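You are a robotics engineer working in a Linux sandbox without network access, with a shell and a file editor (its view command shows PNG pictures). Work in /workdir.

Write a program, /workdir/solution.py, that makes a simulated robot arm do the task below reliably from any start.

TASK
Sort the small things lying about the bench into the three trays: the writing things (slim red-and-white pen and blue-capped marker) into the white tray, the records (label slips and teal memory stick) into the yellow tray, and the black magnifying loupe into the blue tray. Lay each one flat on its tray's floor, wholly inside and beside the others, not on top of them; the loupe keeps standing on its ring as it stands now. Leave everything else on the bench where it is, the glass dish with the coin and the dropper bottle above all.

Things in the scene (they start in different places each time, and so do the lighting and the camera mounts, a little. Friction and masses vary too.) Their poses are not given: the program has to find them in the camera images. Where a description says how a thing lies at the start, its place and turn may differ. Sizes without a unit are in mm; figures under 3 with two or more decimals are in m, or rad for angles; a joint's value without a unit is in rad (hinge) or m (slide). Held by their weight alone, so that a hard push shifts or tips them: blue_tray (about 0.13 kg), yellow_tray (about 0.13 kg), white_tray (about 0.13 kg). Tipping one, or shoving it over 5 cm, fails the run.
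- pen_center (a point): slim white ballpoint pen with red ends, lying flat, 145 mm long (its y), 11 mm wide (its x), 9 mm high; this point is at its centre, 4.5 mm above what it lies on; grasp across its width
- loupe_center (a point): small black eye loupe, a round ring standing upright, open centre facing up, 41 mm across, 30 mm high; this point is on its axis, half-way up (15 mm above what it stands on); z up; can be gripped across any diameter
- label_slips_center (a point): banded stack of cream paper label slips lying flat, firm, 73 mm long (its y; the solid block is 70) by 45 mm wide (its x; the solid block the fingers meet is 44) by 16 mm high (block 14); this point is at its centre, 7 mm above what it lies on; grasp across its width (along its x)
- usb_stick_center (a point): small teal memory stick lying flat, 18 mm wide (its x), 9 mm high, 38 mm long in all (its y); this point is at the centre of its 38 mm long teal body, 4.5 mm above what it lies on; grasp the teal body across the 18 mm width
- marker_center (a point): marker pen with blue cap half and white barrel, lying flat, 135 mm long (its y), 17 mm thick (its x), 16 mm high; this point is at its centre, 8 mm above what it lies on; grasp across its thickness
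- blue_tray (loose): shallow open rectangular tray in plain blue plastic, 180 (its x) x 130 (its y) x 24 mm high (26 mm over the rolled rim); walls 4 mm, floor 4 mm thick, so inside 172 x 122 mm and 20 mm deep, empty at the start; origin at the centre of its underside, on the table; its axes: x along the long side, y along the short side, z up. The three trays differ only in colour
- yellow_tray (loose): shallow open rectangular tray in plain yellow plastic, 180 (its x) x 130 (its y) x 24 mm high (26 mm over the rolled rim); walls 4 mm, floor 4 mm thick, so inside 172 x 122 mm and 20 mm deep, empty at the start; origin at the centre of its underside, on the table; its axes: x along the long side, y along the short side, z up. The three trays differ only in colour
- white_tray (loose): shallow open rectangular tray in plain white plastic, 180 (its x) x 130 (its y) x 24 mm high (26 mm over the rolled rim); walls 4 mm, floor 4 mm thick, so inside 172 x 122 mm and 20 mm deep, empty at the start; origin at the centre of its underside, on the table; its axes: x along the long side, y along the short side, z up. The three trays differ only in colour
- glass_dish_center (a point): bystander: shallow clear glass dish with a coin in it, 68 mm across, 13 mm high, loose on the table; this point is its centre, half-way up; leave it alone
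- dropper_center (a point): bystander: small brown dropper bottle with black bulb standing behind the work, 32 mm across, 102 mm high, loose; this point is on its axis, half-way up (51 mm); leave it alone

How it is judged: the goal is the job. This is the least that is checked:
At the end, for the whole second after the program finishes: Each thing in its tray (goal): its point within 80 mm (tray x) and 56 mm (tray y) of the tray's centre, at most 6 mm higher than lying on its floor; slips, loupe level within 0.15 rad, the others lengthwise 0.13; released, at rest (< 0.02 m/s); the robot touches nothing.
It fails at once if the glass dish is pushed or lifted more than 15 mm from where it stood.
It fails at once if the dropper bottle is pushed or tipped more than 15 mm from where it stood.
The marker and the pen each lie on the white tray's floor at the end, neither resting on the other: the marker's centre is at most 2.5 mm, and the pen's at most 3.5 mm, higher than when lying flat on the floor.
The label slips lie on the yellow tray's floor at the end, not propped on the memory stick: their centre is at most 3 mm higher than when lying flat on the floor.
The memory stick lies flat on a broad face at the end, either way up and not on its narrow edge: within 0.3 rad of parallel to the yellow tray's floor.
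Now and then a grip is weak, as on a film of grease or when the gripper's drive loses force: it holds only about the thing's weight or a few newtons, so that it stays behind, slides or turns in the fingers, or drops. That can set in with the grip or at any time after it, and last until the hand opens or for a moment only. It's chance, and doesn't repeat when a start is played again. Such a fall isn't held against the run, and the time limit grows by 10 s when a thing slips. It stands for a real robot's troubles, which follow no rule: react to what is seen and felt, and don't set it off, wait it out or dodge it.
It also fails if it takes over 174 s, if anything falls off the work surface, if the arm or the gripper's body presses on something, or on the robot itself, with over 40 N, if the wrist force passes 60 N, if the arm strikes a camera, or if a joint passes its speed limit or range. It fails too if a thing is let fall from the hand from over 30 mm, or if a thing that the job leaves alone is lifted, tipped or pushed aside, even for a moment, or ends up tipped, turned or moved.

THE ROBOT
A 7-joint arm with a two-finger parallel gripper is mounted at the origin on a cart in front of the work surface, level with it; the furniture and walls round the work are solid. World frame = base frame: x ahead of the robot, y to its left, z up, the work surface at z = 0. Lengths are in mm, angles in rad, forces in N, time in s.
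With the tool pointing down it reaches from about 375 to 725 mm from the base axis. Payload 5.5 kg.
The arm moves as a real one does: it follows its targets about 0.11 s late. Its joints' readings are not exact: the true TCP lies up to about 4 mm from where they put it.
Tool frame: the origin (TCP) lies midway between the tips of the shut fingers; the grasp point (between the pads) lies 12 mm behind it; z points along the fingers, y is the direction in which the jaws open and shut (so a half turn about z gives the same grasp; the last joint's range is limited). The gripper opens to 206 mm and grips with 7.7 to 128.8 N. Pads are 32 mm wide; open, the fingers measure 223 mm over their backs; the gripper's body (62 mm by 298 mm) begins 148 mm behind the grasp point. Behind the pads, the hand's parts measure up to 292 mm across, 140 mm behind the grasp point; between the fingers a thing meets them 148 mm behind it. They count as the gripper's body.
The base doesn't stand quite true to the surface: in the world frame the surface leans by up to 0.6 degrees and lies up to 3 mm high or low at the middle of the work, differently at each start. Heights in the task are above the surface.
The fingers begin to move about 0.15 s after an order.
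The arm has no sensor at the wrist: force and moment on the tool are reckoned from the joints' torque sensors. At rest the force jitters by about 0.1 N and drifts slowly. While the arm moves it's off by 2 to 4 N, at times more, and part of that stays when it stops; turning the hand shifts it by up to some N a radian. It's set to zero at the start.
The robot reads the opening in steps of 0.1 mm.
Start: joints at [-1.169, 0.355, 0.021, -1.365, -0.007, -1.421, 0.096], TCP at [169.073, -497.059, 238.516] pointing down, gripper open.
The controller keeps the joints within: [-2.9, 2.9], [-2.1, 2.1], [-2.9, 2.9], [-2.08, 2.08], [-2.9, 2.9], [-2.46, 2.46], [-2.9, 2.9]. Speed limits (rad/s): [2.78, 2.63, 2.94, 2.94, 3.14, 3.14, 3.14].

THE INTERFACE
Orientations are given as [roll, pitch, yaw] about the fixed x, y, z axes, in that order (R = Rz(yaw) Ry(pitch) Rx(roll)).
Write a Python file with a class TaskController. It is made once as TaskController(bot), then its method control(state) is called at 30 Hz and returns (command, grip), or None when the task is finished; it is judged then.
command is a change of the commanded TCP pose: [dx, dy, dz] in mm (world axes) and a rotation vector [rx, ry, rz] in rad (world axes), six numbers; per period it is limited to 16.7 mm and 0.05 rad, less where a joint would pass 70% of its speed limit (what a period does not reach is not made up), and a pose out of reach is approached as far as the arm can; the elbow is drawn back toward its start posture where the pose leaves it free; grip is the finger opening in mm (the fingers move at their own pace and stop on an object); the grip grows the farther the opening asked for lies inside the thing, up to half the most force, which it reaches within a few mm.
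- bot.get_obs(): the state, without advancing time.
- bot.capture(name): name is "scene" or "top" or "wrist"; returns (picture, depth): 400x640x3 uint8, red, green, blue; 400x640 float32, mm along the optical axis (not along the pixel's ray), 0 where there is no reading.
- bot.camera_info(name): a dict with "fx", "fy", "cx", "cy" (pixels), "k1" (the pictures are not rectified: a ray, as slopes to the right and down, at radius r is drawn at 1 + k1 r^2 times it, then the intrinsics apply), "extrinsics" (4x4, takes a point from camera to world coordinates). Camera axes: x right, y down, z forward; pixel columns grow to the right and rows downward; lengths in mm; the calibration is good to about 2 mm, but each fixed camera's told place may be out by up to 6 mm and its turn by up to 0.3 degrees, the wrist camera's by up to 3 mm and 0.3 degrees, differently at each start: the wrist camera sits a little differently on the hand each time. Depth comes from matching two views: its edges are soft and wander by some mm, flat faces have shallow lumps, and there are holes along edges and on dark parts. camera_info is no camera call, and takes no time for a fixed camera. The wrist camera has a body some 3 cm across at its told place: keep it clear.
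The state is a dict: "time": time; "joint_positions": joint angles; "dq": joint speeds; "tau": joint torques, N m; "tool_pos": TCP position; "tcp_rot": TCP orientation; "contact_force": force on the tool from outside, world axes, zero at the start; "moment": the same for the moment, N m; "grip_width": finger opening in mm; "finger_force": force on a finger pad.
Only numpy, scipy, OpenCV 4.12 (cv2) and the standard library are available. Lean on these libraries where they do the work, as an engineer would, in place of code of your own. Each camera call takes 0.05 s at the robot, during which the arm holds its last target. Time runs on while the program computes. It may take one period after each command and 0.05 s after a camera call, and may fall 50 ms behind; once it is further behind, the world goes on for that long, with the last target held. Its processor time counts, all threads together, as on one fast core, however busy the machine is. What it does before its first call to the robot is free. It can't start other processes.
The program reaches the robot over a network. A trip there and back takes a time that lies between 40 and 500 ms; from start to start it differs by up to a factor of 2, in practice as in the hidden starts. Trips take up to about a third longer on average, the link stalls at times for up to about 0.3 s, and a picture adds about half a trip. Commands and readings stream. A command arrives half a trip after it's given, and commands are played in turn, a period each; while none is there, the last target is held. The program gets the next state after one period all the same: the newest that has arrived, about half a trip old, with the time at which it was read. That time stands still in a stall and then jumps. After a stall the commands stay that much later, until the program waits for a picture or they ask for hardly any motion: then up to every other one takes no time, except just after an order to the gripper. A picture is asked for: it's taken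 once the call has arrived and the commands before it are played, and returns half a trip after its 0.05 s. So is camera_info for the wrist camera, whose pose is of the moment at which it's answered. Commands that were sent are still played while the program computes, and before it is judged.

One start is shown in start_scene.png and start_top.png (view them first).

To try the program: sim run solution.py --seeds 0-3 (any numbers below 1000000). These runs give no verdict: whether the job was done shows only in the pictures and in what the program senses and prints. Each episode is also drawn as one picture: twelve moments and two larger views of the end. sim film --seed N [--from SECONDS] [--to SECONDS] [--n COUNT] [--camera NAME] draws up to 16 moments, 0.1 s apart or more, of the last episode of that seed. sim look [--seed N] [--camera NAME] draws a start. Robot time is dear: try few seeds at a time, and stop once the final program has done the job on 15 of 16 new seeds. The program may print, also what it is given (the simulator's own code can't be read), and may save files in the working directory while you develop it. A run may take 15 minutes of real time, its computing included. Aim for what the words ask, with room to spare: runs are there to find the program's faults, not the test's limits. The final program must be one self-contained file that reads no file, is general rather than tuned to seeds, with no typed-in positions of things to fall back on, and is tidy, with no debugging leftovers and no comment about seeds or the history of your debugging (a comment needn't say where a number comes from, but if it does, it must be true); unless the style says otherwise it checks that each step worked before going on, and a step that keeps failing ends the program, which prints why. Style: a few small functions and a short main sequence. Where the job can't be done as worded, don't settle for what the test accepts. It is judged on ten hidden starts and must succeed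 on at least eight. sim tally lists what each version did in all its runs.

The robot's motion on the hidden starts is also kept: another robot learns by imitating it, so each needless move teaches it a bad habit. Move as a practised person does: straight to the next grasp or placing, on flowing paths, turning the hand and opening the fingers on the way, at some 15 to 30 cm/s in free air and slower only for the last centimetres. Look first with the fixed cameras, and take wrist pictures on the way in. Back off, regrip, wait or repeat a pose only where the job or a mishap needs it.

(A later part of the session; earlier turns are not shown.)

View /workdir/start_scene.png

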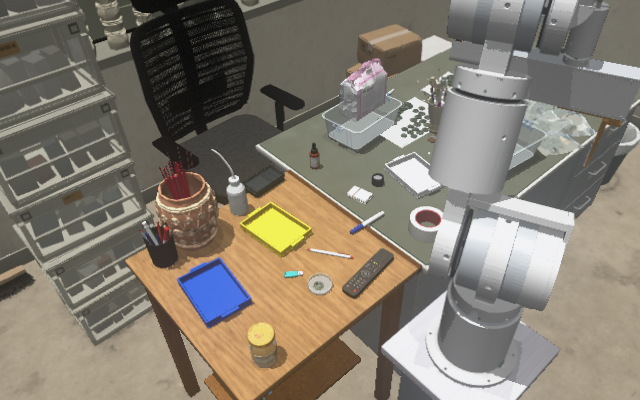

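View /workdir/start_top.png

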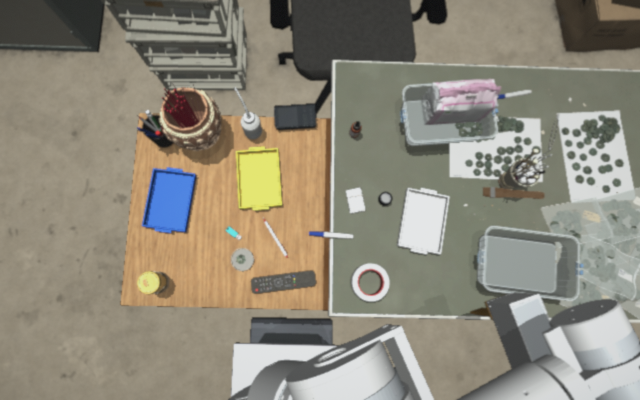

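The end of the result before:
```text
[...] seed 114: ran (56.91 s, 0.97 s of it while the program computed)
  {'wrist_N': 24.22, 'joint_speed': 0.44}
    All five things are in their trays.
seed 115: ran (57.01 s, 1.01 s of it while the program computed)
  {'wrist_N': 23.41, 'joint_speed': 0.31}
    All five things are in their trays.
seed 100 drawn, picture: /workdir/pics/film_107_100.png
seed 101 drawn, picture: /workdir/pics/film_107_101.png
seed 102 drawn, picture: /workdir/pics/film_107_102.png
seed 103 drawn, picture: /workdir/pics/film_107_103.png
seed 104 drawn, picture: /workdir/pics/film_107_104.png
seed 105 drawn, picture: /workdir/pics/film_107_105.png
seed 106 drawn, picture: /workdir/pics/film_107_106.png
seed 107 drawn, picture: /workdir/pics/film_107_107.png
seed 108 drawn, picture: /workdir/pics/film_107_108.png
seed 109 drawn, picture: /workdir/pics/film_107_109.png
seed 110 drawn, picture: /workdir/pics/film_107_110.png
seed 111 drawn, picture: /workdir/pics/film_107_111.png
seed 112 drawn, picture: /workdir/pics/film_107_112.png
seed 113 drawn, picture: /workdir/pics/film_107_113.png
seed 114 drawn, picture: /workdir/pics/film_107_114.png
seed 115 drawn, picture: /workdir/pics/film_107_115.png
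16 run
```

```bash
cd /workdir; python3 -c "
import cv2,numpy as np
def t(k):
    i=cv2.imread(f'pics/film_107_{k}.png')[675:];a=np.hstack([cv2.resize(i[:310,150:450],(330,340)),cv2.resize(i[110:360,690:1130],(598,340),interpolation=cv2.INTER_CUBIC)]);cv2.putText(a,str(k),(5,25),0,.8,(0,0,255),2);return a
for n,b in (('a',100),('b',108)): cv2.imwrite(n+'.png',np.vstack([np.hstack([t(k),t(k+1)]) for k in range(b,b+8,2)]))"; sim tally; grep -niE "seed|open\(|pickle|debug" solution.py; wc -l solution.py
```

View /workdir/a.png

View /workdir/b.png

```text
versions 1-6: 27 runs
version 7, dev.py: 2 runs, on seeds 1,5; peak wrist force 13 N, highest fall 0 mm, largest shift of a thing to be left alone 0 mm
version 8, dev.py: 13 runs, on seeds 0,2-4,6-8,11; peak wrist force 64 N, highest fall 1 mm, largest shift of a thing to be left alone 0 mm
version 9, dev.py: 8 runs, on seeds 0,3,7,12-16; peak wrist force 32 N, highest fall 1 mm, largest shift of a thing to be left alone 0 mm
version 10, dev.py: 8 runs, on seeds 13-15,17-21; peak wrist force 21 N, highest fall 1 mm, largest shift of a thing to be left alone 0 mm
version 11, probe.py: 2 runs, on seeds 13,15; peak wrist force 60 N, highest fall 1 mm, largest shift of a thing to be left alone 0 mm
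version 12, probe.py: 2 runs, on seeds 13,15; peak wrist force 16 N, highest fall 0 mm, largest shift of a thing to be left alone 0 mm
version 13, dev.py: 8 runs, on seeds 13,15,22-27; peak wrist force 26 N, highest fall 1 mm, largest shift of a thing to be left alone 0 mm
version 14, dev.py: 4 runs, on seeds 30-33; peak wrist force 66 N, highest fall 62 mm, largest shift of a thing to be left alone 0 mm
version 15, dev.py: 8 runs, on seeds 30,32,34-39; peak wrist force 19 N, highest fall 62 mm, largest shift of a thing to be left alone 0 mm
version 16, dev.py: 3 runs, on seeds 30,32,37; peak wrist force 41 N, highest fall 62 mm, largest shift of a thing to be left alone 0 mm
version 17, dev.py: 6 runs, on seeds 30,37,40-43; peak wrist force 80 N, highest fall 72 mm, largest shift of a thing to be left alone 0 mm
version 18, solution.py as it stands: 16 runs, on seeds 100-115; peak wrist force 37 N, highest fall 49 mm, largest shift of a thing to be left alone 0 mm
714 solution.py
```

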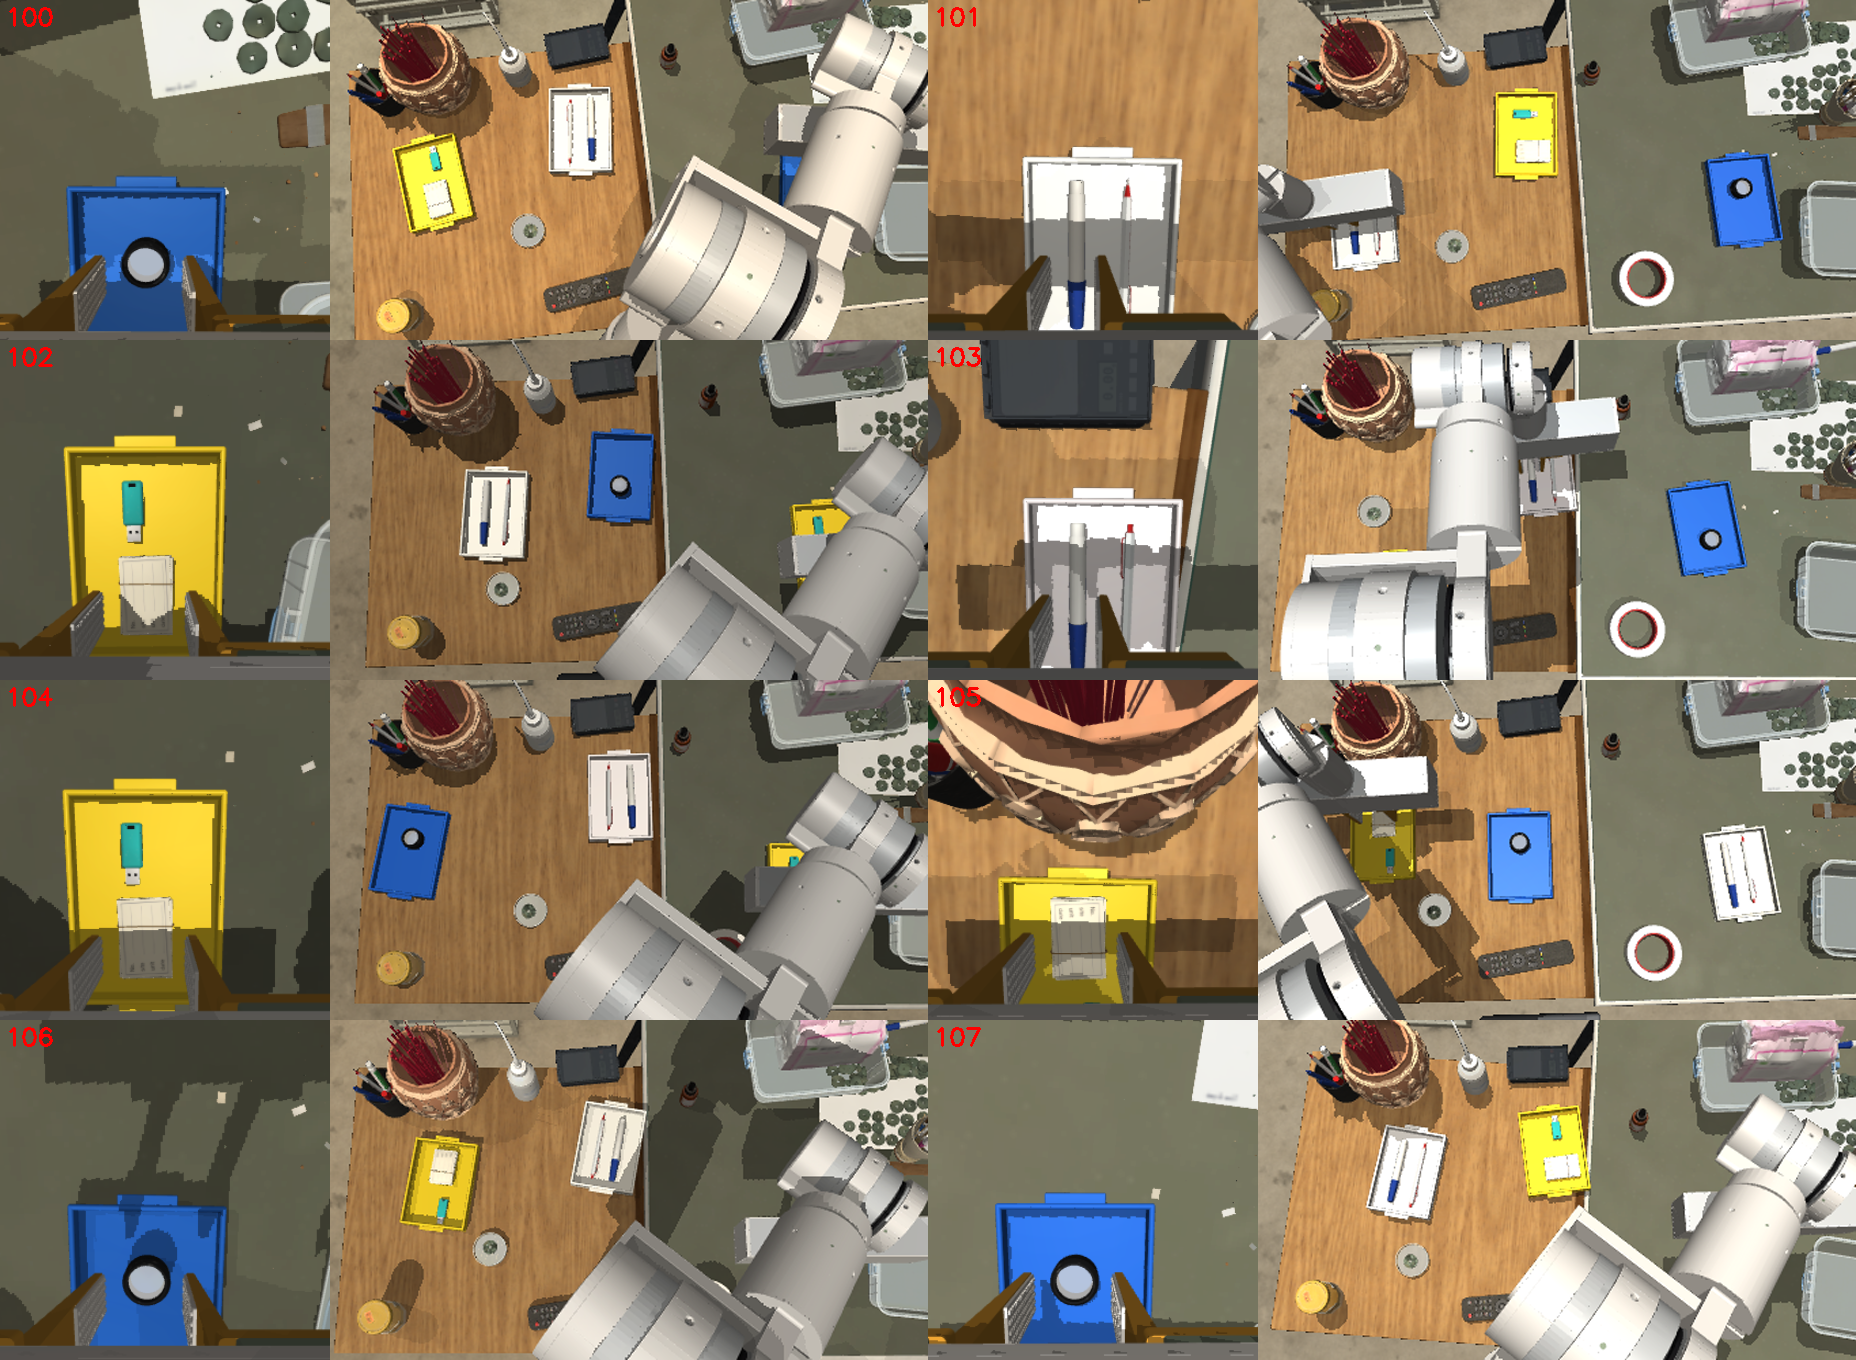

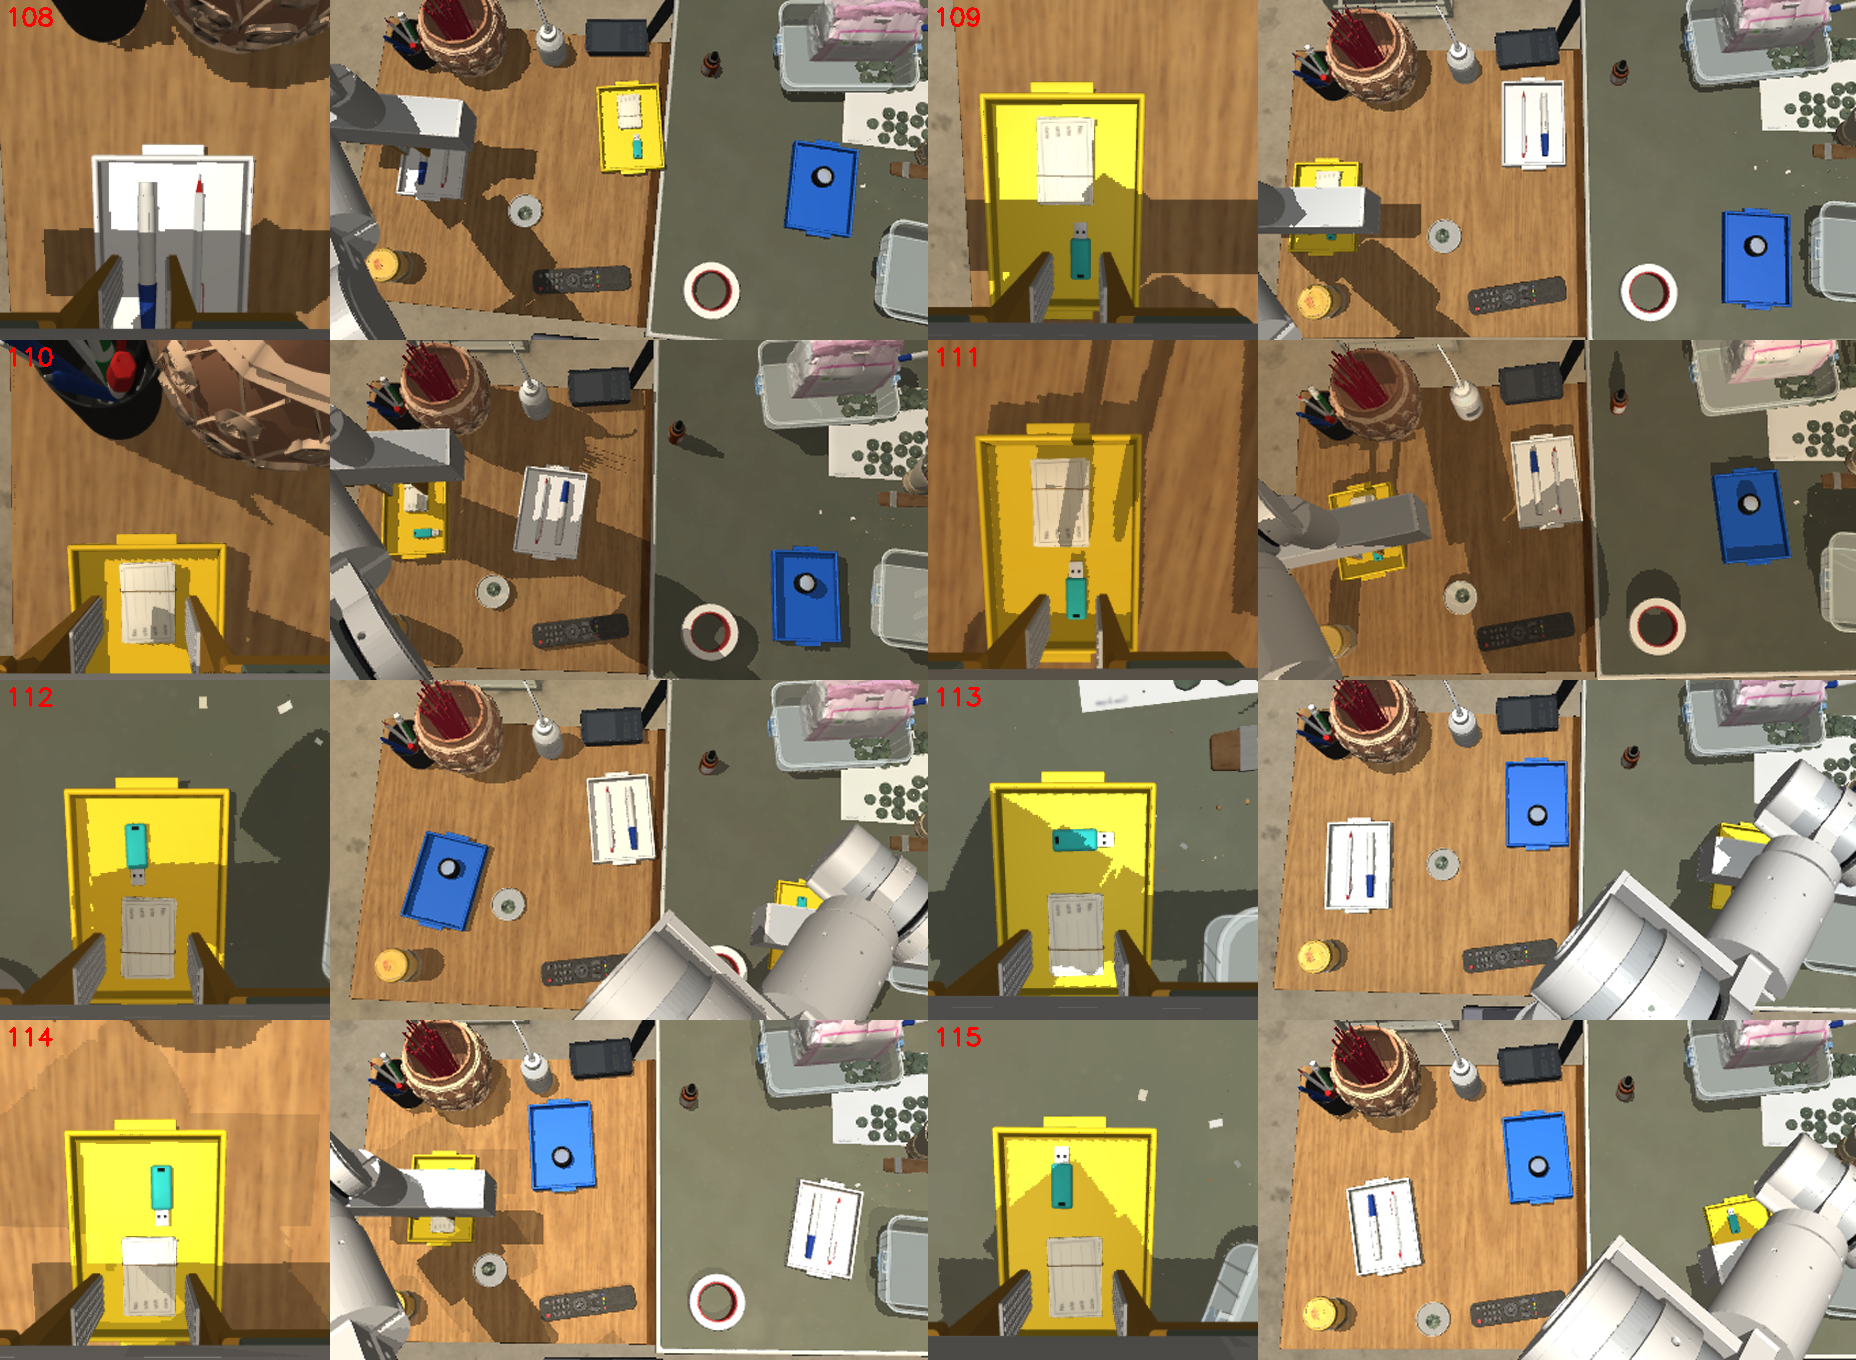

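```bash
cd /workdir; f(){ sim film "${@:2}" | grep -o '/workdir.*png' | xargs -I{} cp {} $1; }; f a.png --seed 110 --camera wrist --n 16; f b.png --seed 103 --camera top --from 30 --n 6; f c.png --seed 108 --camera wrist --n 16
```

View /workdir/a.png

View /workdir/b.png

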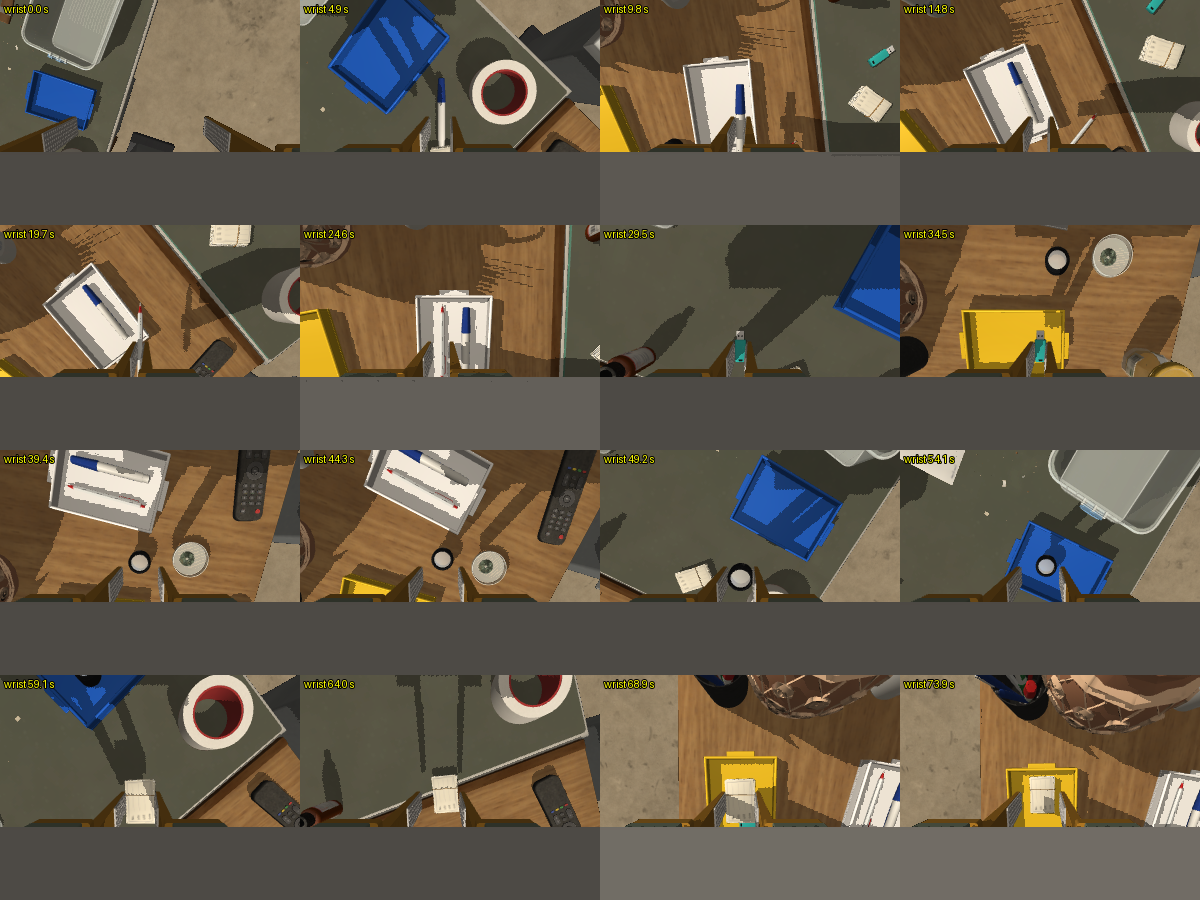

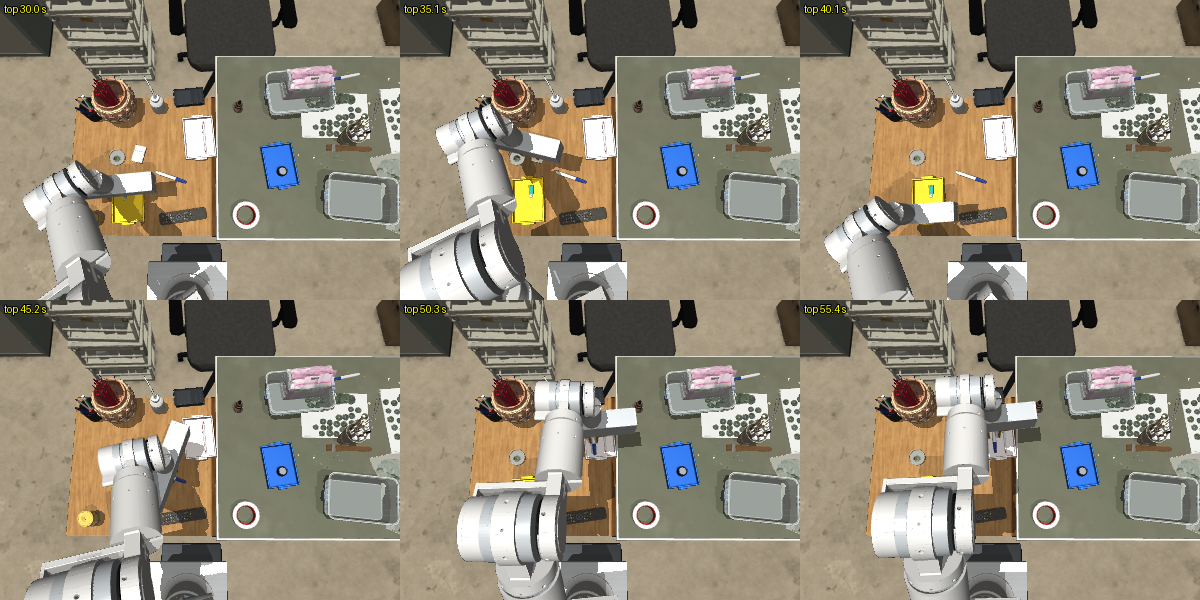

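```bash
cd /workdir; f(){ sim film "${@:2}" | grep -o '/workdir.*png' | xargs -I{} cp {} $1; }; f a.png --seed 110 --camera wrist --from 59.1 --to 60.8 --n 12; f b.png --seed 103 --camera wrist --from 41 --to 43.4 --n 4
```

View /workdir/a.png

View /workdir/b.png

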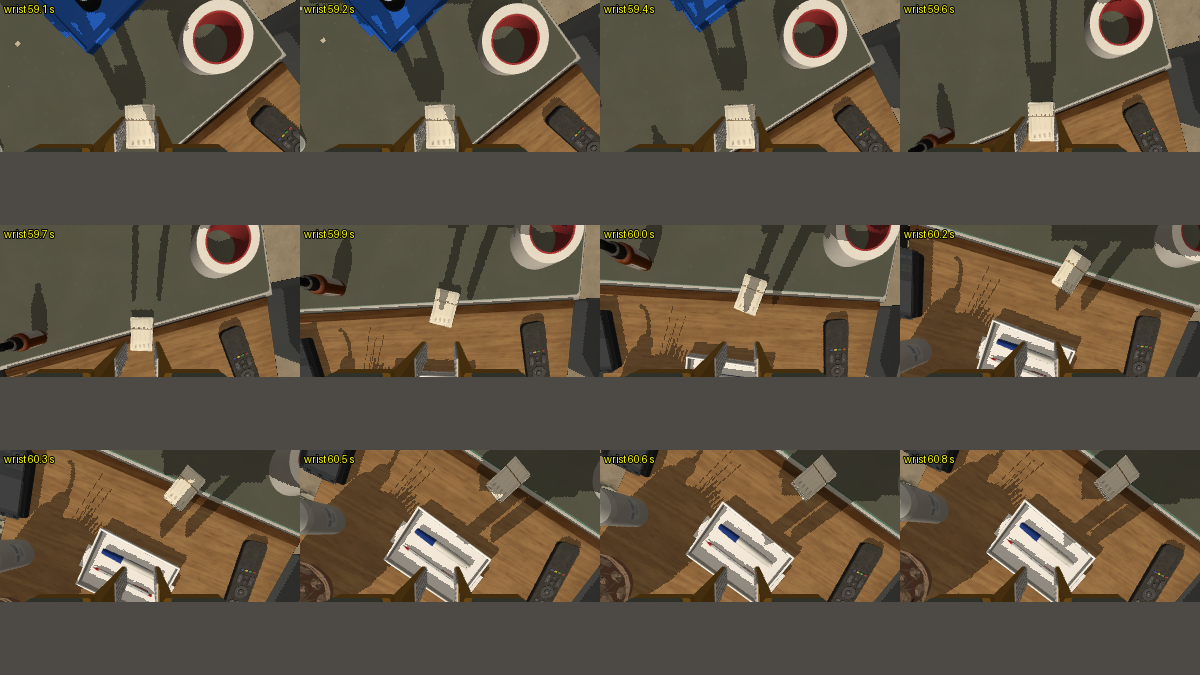

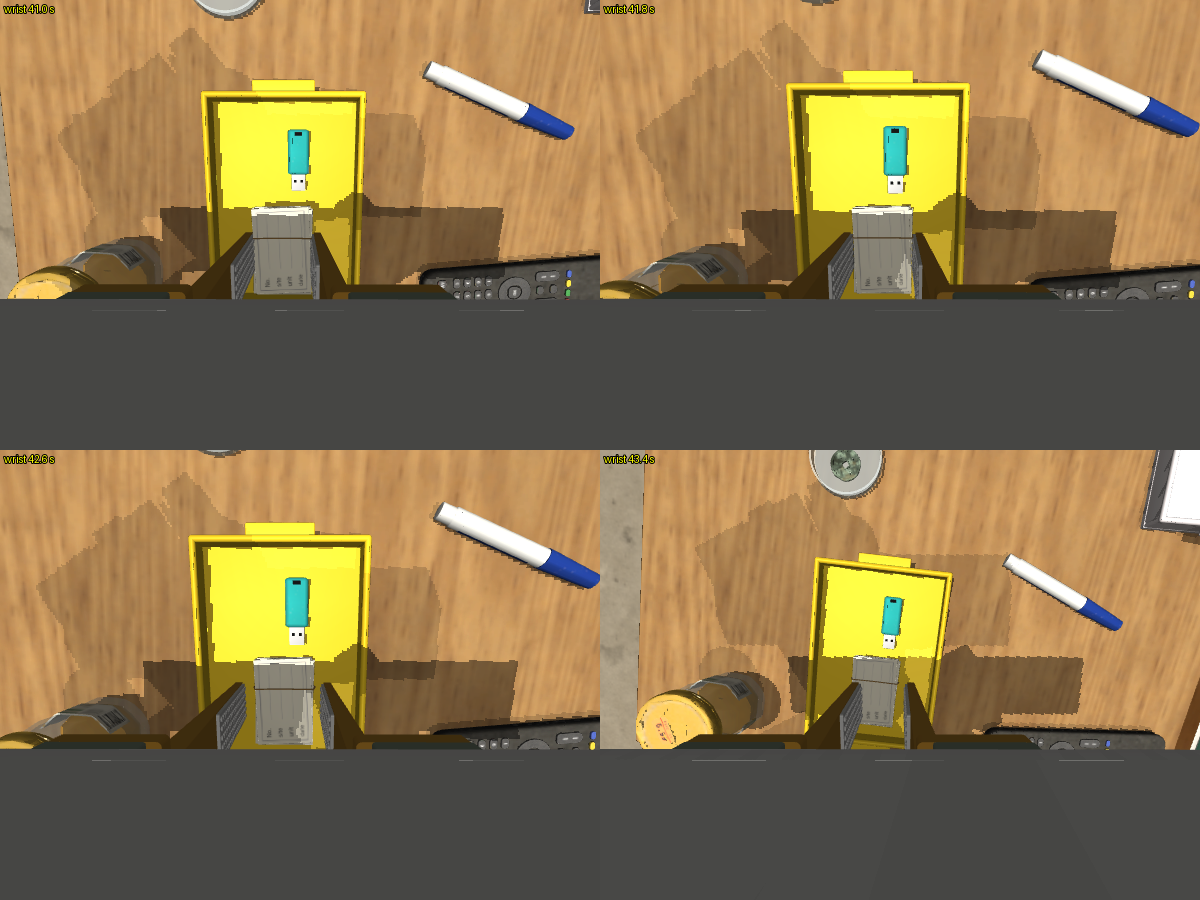

